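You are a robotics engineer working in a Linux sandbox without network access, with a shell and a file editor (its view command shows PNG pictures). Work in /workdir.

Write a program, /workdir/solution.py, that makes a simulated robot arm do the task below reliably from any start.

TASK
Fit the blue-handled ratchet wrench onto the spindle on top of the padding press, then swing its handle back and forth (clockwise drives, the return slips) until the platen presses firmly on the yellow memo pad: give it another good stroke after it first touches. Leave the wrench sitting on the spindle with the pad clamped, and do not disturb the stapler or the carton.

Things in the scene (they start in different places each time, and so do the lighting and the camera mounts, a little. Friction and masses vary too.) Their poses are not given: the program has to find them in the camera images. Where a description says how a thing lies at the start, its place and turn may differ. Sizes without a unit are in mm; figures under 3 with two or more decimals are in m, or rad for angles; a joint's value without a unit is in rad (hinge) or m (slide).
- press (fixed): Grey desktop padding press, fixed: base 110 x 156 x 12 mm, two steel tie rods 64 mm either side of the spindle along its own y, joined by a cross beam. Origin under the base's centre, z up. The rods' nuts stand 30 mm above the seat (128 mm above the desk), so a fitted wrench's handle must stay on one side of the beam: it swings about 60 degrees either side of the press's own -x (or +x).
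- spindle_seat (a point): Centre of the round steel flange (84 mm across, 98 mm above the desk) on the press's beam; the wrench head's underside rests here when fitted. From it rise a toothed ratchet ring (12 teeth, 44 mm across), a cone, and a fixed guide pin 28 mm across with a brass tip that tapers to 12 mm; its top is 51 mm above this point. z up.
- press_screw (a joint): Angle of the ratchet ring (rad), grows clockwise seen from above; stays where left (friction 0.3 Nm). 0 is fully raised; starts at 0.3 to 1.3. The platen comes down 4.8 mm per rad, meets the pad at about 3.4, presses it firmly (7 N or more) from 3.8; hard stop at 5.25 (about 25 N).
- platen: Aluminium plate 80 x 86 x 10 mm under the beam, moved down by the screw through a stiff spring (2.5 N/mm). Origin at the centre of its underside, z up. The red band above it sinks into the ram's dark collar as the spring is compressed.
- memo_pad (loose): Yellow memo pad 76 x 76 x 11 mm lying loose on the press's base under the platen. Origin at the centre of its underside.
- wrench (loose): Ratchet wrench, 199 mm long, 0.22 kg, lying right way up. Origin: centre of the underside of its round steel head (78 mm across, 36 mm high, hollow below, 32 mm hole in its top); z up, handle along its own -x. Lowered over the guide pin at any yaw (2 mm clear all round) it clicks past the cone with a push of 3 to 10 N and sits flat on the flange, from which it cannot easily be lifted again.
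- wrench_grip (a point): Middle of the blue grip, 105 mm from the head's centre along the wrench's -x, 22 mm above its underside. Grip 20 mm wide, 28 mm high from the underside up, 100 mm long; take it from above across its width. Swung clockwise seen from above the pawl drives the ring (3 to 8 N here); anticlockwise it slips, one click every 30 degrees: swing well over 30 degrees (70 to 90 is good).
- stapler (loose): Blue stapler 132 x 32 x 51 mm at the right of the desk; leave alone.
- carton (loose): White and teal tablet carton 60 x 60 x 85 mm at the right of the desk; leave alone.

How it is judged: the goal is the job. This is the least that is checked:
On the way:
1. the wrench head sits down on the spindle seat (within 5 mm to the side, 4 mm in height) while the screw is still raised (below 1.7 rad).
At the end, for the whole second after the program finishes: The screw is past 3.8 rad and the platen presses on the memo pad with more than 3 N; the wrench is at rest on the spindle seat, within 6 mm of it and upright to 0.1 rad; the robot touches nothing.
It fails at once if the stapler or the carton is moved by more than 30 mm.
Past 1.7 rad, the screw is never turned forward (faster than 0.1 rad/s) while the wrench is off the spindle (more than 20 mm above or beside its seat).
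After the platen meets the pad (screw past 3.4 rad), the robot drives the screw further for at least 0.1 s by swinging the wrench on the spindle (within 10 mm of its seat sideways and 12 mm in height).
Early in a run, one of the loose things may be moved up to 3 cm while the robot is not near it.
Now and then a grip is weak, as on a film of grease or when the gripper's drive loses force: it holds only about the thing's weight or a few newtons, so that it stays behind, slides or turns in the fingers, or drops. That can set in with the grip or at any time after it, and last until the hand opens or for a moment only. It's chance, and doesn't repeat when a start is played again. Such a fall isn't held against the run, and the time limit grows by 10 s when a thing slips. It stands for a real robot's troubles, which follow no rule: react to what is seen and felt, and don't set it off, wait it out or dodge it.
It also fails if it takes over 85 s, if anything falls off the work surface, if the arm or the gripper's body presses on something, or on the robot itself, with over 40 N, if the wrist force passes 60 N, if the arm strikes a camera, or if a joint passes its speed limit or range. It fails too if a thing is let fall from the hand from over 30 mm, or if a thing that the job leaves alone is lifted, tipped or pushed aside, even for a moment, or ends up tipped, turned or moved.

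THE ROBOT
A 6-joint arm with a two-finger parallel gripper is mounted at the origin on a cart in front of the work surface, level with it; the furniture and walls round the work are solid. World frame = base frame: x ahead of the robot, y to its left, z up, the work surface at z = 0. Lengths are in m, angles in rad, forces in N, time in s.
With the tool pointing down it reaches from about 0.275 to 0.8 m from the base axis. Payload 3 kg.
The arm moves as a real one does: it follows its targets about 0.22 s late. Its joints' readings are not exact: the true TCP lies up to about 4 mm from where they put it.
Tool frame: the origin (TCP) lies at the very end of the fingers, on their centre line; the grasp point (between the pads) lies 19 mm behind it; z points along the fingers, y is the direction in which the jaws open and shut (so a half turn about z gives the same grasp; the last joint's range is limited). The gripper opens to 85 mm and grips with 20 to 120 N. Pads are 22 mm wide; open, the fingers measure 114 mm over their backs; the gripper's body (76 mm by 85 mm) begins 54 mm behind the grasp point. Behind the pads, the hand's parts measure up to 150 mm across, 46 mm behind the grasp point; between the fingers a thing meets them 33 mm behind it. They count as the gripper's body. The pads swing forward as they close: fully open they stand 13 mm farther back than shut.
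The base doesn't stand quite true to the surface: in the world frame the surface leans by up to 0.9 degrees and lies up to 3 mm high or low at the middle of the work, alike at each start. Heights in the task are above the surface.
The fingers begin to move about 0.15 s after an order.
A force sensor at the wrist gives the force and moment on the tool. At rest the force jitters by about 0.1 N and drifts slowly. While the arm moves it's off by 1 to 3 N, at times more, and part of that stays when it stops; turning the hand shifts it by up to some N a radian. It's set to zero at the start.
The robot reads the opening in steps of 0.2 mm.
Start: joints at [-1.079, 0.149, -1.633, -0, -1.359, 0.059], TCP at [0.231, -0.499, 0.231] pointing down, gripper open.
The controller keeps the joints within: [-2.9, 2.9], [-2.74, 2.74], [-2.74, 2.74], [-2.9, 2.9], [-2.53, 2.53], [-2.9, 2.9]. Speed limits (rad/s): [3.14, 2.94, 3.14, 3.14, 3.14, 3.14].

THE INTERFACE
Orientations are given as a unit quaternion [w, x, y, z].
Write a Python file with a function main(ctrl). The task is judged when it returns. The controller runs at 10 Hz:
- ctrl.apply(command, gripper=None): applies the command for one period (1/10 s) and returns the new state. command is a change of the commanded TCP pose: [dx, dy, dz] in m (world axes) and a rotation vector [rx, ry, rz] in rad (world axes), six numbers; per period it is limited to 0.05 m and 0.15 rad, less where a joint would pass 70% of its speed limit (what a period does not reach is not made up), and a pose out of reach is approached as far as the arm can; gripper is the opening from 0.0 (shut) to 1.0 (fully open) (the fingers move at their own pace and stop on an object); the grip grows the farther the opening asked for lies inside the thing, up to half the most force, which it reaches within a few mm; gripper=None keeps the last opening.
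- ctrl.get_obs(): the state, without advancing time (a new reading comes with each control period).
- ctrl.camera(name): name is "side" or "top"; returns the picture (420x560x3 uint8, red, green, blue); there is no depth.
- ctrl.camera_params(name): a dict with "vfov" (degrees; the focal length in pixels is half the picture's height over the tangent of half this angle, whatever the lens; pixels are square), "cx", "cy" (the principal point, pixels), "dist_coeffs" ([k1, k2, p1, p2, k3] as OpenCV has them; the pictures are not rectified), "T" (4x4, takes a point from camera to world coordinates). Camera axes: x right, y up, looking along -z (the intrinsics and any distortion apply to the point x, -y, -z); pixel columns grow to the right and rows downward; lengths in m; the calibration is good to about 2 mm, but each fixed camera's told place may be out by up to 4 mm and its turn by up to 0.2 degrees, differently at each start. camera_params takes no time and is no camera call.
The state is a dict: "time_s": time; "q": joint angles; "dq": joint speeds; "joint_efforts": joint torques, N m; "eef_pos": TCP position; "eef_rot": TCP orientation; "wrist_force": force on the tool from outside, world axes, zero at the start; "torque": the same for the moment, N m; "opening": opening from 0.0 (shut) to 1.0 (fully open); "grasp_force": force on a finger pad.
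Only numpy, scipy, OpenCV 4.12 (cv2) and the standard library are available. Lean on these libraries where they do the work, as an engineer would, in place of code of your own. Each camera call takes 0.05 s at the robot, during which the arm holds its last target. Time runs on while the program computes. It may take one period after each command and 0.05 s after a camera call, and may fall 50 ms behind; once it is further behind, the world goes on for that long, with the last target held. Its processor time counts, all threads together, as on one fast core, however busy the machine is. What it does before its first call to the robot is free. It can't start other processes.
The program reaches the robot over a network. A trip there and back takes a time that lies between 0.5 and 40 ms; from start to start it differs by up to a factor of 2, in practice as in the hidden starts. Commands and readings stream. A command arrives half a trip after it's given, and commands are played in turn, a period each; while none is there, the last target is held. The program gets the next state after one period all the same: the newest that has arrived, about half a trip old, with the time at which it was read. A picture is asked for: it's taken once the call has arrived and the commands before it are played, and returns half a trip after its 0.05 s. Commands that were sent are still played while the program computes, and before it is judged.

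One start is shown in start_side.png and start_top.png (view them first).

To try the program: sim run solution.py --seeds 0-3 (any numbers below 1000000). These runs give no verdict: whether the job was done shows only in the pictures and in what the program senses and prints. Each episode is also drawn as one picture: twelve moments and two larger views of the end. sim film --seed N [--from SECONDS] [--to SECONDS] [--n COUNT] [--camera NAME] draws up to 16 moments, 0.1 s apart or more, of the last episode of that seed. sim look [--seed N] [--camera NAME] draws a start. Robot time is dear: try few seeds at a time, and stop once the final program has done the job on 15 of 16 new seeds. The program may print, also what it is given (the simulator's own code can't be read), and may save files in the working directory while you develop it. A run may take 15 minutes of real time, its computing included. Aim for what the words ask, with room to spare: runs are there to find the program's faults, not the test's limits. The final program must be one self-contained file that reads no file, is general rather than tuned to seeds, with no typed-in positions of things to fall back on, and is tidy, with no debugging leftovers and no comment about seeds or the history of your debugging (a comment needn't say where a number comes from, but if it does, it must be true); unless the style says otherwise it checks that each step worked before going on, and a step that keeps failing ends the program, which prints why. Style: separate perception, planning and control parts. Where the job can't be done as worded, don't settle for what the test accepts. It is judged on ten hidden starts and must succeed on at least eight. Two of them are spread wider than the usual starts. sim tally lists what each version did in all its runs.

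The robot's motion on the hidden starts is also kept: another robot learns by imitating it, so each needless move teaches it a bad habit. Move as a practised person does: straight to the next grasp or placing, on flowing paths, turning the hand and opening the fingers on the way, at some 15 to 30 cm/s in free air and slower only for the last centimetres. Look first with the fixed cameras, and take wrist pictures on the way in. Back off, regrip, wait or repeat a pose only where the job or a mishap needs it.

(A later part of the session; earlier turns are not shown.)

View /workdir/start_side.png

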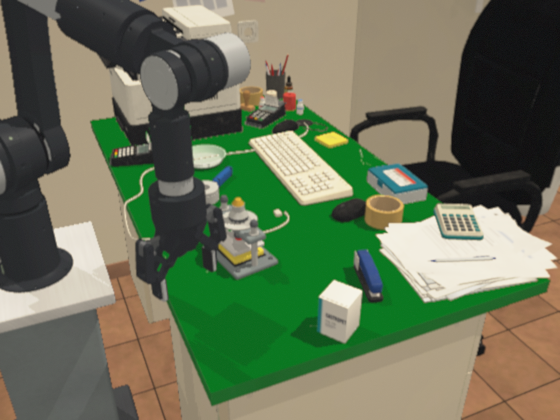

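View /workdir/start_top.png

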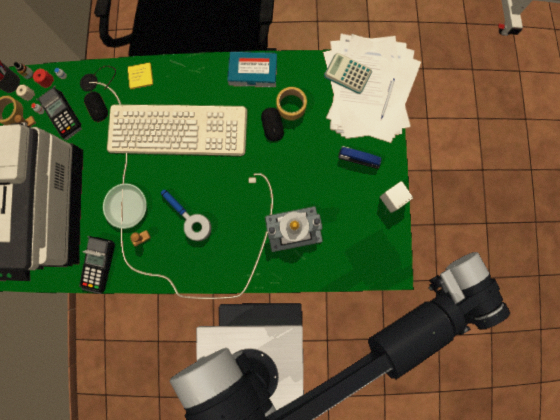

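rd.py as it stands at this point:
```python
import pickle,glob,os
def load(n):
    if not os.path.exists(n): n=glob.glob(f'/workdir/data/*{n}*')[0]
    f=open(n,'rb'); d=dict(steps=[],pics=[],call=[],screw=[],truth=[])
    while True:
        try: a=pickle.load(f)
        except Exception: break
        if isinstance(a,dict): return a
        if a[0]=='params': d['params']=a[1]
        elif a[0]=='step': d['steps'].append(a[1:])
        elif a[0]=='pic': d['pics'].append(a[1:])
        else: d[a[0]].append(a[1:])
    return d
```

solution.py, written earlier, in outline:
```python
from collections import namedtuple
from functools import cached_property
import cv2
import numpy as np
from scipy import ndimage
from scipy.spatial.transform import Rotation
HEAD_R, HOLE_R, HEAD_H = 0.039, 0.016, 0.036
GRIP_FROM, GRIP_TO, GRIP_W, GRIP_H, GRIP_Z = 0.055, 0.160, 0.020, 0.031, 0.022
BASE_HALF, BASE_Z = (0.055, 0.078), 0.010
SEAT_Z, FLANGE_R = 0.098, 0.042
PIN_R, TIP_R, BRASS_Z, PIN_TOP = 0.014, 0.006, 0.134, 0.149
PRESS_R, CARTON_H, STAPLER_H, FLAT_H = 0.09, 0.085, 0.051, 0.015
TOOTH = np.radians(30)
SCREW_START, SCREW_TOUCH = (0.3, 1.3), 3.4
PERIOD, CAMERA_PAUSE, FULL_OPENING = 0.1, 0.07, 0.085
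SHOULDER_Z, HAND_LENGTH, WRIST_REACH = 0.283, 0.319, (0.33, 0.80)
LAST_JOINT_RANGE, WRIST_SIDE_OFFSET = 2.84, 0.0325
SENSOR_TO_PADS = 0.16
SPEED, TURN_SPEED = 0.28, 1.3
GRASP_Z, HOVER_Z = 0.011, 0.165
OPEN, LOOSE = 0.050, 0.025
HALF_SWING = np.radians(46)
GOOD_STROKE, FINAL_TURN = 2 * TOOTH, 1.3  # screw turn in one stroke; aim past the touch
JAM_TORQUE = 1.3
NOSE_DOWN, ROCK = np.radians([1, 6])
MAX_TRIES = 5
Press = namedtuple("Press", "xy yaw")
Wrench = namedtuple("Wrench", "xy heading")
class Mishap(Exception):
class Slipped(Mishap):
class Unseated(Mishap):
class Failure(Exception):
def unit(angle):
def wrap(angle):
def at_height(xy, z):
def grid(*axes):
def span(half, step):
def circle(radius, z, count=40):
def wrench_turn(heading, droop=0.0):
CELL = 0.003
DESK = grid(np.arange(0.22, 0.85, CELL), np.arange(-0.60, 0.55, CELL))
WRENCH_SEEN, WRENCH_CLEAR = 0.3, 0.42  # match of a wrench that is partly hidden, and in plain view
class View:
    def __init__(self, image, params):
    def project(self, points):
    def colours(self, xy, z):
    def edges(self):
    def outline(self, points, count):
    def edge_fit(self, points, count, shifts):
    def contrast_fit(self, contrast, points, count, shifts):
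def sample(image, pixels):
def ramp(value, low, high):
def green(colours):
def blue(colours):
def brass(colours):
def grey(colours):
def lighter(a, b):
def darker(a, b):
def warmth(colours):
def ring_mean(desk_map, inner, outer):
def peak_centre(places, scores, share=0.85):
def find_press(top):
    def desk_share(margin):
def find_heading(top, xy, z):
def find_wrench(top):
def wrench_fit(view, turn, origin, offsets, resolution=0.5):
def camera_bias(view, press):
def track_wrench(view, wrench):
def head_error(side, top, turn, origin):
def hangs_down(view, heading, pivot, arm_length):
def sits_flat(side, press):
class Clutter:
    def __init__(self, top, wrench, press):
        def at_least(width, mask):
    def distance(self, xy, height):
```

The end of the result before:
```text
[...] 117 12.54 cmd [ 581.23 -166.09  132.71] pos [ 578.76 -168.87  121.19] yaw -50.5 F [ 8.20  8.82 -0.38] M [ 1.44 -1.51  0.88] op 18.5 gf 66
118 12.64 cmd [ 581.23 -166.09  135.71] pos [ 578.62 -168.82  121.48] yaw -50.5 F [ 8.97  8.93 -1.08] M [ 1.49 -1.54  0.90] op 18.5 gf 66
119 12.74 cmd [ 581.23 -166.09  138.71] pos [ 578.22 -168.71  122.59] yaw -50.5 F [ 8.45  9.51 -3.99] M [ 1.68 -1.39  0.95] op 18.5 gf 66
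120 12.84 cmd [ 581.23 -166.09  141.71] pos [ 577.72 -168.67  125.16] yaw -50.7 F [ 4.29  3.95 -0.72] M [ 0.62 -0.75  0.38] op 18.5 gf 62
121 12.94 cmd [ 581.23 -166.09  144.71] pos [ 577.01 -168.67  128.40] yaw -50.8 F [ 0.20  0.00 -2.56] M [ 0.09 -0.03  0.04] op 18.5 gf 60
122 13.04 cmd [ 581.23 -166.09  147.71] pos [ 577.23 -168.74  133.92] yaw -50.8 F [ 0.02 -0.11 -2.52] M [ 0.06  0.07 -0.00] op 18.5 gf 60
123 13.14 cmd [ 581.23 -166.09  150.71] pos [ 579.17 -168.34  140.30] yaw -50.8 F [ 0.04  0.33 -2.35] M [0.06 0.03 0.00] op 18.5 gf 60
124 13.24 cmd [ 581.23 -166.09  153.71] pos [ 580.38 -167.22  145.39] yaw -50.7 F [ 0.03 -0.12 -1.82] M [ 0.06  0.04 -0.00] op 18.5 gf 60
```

```bash
cd /workdir && cat > t21.py <<'E'
from solution import *
from rd import load
import glob
np.set_printoptions(precision=1,suppress=True,linewidth=250,floatmode='fixed')
for n in sorted(glob.glob('data/r2[6-9]*')+glob.glob('data/r3*')):
    d=load(n); S=d['steps']
    cmd=np.array([0.2306,-0.4990,0.2307])+np.cumsum([c[:3] for c,_,_ in S],0); pos=np.array([o['eef_pos'] for _,_,o in S])
    for nm,k,a in d['call']:
        if nm!='head_error' or k+14>len(S) or cmd[k+6,2]>cmd[k,2]: continue
        r=pos[k,:2]/np.linalg.norm(pos[k,:2]); t=np.array([-r[1],r[0]])
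        print(n[5:11],'approach %+d'%np.sign((cmd[k-1]-cmd[k-8])[:2]@t),'corr %5.1f'%((cmd[k+5]-cmd[k-1])[:2]@t*1e3),'tang err',(pos[k:k+13]-cmd[k+5])[:,:2]@t*1e3,'rad %.1f'%((pos[k+11]-cmd[k+5])[:2]@r*1e3))
E
python t21.py; python - <<'E'
from rd import load
import numpy as np
np.set_printoptions(precision=2,suppress=True,linewidth=250,floatmode='fixed')
for n,a,b in(('r28615',58,100),('r30133',78,128)):
    S=load(n)['steps']; cmd=np.array([0.2306,-0.4990,0.2307])+np.cumsum([c[:3] for c,_,_ in S],0)
    print(n); print(' cmd',(np.arctan2(cmd[a:b,1],cmd[a:b,0])+.28)*600); print(' pos',np.array([(np.arctan2(*o['eef_pos'][1::-1])+.28)*600 for _,_,o in S[a:b]])); print(' tau1',np.array([o['joint_efforts'][0] for _,_,o in S[a:b]]))
E
```

```text
r26255 approach +1 corr   7.3 tang err [-8.3 -7.9 -6.8 -4.6 -2.2 -0.9 -0.5 -0.5 -0.5 -0.5 -0.5 -0.5 -0.6] rad 0.5
r26296 approach -1 corr   5.8 tang err [-5.6 -5.8 -5.8 -6.0 -5.8 -4.2 -2.5 -1.4 -0.9 -0.6 -0.3 -0.0 -0.1] rad 0.3
r26296 approach -1 corr  10.4 tang err [-10.3 -10.3 -10.2  -9.6  -6.6  -3.7  -1.7  -0.9  -0.6  -0.5  -0.4  -0.4  -0.2] rad 0.3
r26296 approach +1 corr  -0.7 tang err [-0.2  0.0  0.1  0.1  0.2  0.1  0.1  0.1  0.1  0.1  0.0  0.0  0.0] rad 0.4
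r26296 approach +1 corr   7.7 tang err [-8.7 -8.3 -7.1 -4.9 -2.5 -1.1 -0.5 -0.4 -0.4 -0.4 -0.4 -0.4 -0.4] rad 0.6
r26331 approach +1 corr   1.8 tang err [-2.7 -2.4 -2.1 -1.5 -1.1 -0.9 -0.9 -1.0 -1.0 -1.1 -1.2 -1.2 -1.2] rad -0.0
r26617 approach -1 corr   0.2 tang err [-0.2 -0.3 -0.3 -0.3 -0.2 -0.4 -0.4 -0.5 -0.5 -0.5 -0.2 -0.2 -0.2] rad 0.1
r26652 approach -1 corr   5.9 tang err [-5.9 -6.0 -6.0 -6.1 -5.9 -4.2 -2.5 -1.5 -0.9 -0.5 -0.1 -0.0 -0.1] rad 0.3
r26653 approach +1 corr   2.0 tang err [-3.0 -2.7 -2.2 -1.5 -0.8 -0.5 -0.4 -0.4 -0.4 -0.4 -0.4 -0.3 -0.3] rad 0.1
r26690 approach +1 corr   1.3 tang err [-1.7 -1.4 -1.0 -0.5 -0.2  0.1  0.2  0.2 -0.2 -0.2 -0.3 -0.2 -0.3] rad 0.1
r26849 approach +1 corr  -0.4 tang err [-0.3 -0.2 -0.1 -0.1  0.1  0.1  0.0 -0.0 -0.1 -0.1 -0.1 -0.1 -0.1] rad 0.1
r26998 approach -1 corr   1.1 tang err [-0.3 -0.9 -1.1 -1.0 -0.9 -0.9 -0.9 -0.9 -0.9 -0.9 -0.9 -0.9 -0.9] rad 0.3
r27040 approach -1 corr   0.7 tang err [-0.4 -0.8 -0.8 -0.9 -0.9 -1.0 -1.1 -1.1 -1.2 -1.2 -1.2 -1.2 -1.2] rad 0.3
r27142 approach -1 corr   1.3 tang err [-0.3 -1.0 -1.2 -1.2 -1.2 -1.3 -1.4 -1.4 -1.4 -1.4 -1.5 -1.3 -1.3] rad 0.2
r27340 approach +1 corr  -5.4 tang err [ 4.5  4.7  4.7  4.7  4.8  3.5  1.9  0.7 -0.0 -0.0 -0.2 -0.3 -0.3] rad 0.4
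r27531 approach +1 corr  -0.4 tang err [-0.4 -0.2 -0.2 -0.1  0.0  0.0 -0.0 -0.1 -0.1 -0.1 -0.1 -0.1 -0.1] rad 0.1
r27733 approach -1 corr   0.0 tang err [ 0.1 -0.1 -0.2 -0.3 -0.2 -0.2 -0.2 -0.3 -0.3 -0.3 -0.2 -0.2 -0.3] rad 0.3
r27899 approach -1 corr   0.2 tang err [-0.1 -0.3 -0.4 -0.4 -0.3 -0.3 -0.3 -0.4 -0.4 -0.4 -0.4 -0.5 -0.5] rad -0.5
r27957 approach -1 corr   0.3 tang err [-0.0 -0.3 -0.4 -0.4 -0.3 -0.3 -0.3 -0.3 -0.3 -0.3 -0.3 -0.3 -0.3] rad 0.3
r28599 approach +1 corr   5.5 tang err [-6.3 -6.0 -5.1 -3.4 -1.7 -0.8 -0.4 -0.4 -0.3 -0.3 -0.4 -0.4 -0.4] rad 0.6
r28615 approach -1 corr  -3.9 tang err [ 4.7  4.0  3.2  1.9  0.8  0.1 -0.2 -0.3 -0.4 -0.3 -0.4 -0.4  0.2] rad 0.4
r30133 approach -1 corr  -5.0 tang err [ 5.1  4.8  4.0  2.6  1.1  0.2 -0.2 -0.3 -0.3 -0.3 -0.4  0.1  0.3] rad 0.8
r28615
 cmd [ 1.79  1.43 -0.17 -1.77 -2.13 -2.13 -2.13 -2.13 -2.13 -2.13 -2.13 -2.13 -2.13 -2.13 -2.04 -1.38 -0.41  0.59  1.58  2.57  3.57  4.56  5.55  6.16  6.40  6.41  6.57  6.57  6.57  5.98  5.31  4.66  4.04  3.36  2.88  2.86  2.86  2.72  2.38  1.92  1.52
  1.10]
 pos [ 6.60  2.51  1.82  1.02 -0.21 -1.28 -2.00 -2.34 -2.41 -2.48 -2.47 -2.48 -2.50 -1.97 -1.78 -1.70 -1.67 -1.65 -1.68 -1.69 -1.67 -1.64 -1.18 -0.61 -0.20  0.22  1.17  2.68  4.14  4.35  4.32  4.33  4.41  4.46  4.58  4.65  4.65  4.61  4.60  4.61  4.60
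  4.31]
 tau1 [-12.19 -11.78 -12.27 -12.69 -12.33 -11.74 -11.74 -11.89 -11.94 -11.99 -12.00 -12.03 -12.09 -12.17 -12.23 -11.81  -9.90  -6.79  -3.21   0.68   4.52   8.46   7.92   9.30  10.69  10.57  12.81  12.85  13.76  16.71  15.11  12.79  10.23   7.60   4.77
   1.56  -1.25  -4.01  -5.79  -6.87 -11.15  -9.27]
r30133
 cmd [-3.21 -3.21 -3.21 -3.21 -3.21 -3.21 -3.09  1.11  1.20  1.39  0.89  0.48  0.24  0.02  0.16  0.32  0.30  0.32  0.34  0.34  0.31  0.30  0.30  0.17  0.37  0.49  0.56  0.56  0.56  0.61  0.68  0.73  0.80  0.86  0.84  0.86  0.87  0.93  1.00  1.00  1.00
  1.00  1.00  1.00  1.00  1.00  1.00  1.00  1.00  1.00]
 pos [-3.38 -3.50 -3.54 -3.53 -3.56 -3.08 -2.87 -2.78 -2.57 -2.30 -2.33 -2.36 -2.35 -2.36 -2.32 -2.33 -2.31 -2.30 -2.30 -2.33 -2.33 -2.33 -2.34 -2.34 -2.33 -2.33 -2.34 -2.35 -2.34 -2.34 -2.33 -2.31 -2.33 -2.34 -2.33 -2.33 -2.36 -2.34 -2.35 -2.34 -2.33
 -2.34 -2.44 -2.63 -2.64 -1.71 -0.31  0.66  1.23  1.46]
 tau1 [-11.85 -12.00 -12.01 -12.06 -12.04 -12.14 -12.24 -10.32  -1.43   2.68   4.27   3.60   2.45   1.34   0.43   0.48   1.00   1.14   1.25   1.39   1.35   1.29   1.21   1.10   0.86   1.22   1.70   1.93   2.09   2.09   2.22   2.52   2.70   2.93   3.12
   3.14   3.21   3.29   3.49   3.68   3.79   3.77   3.80   8.08  14.44  12.33  11.56  11.46  11.49  11.60]
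```

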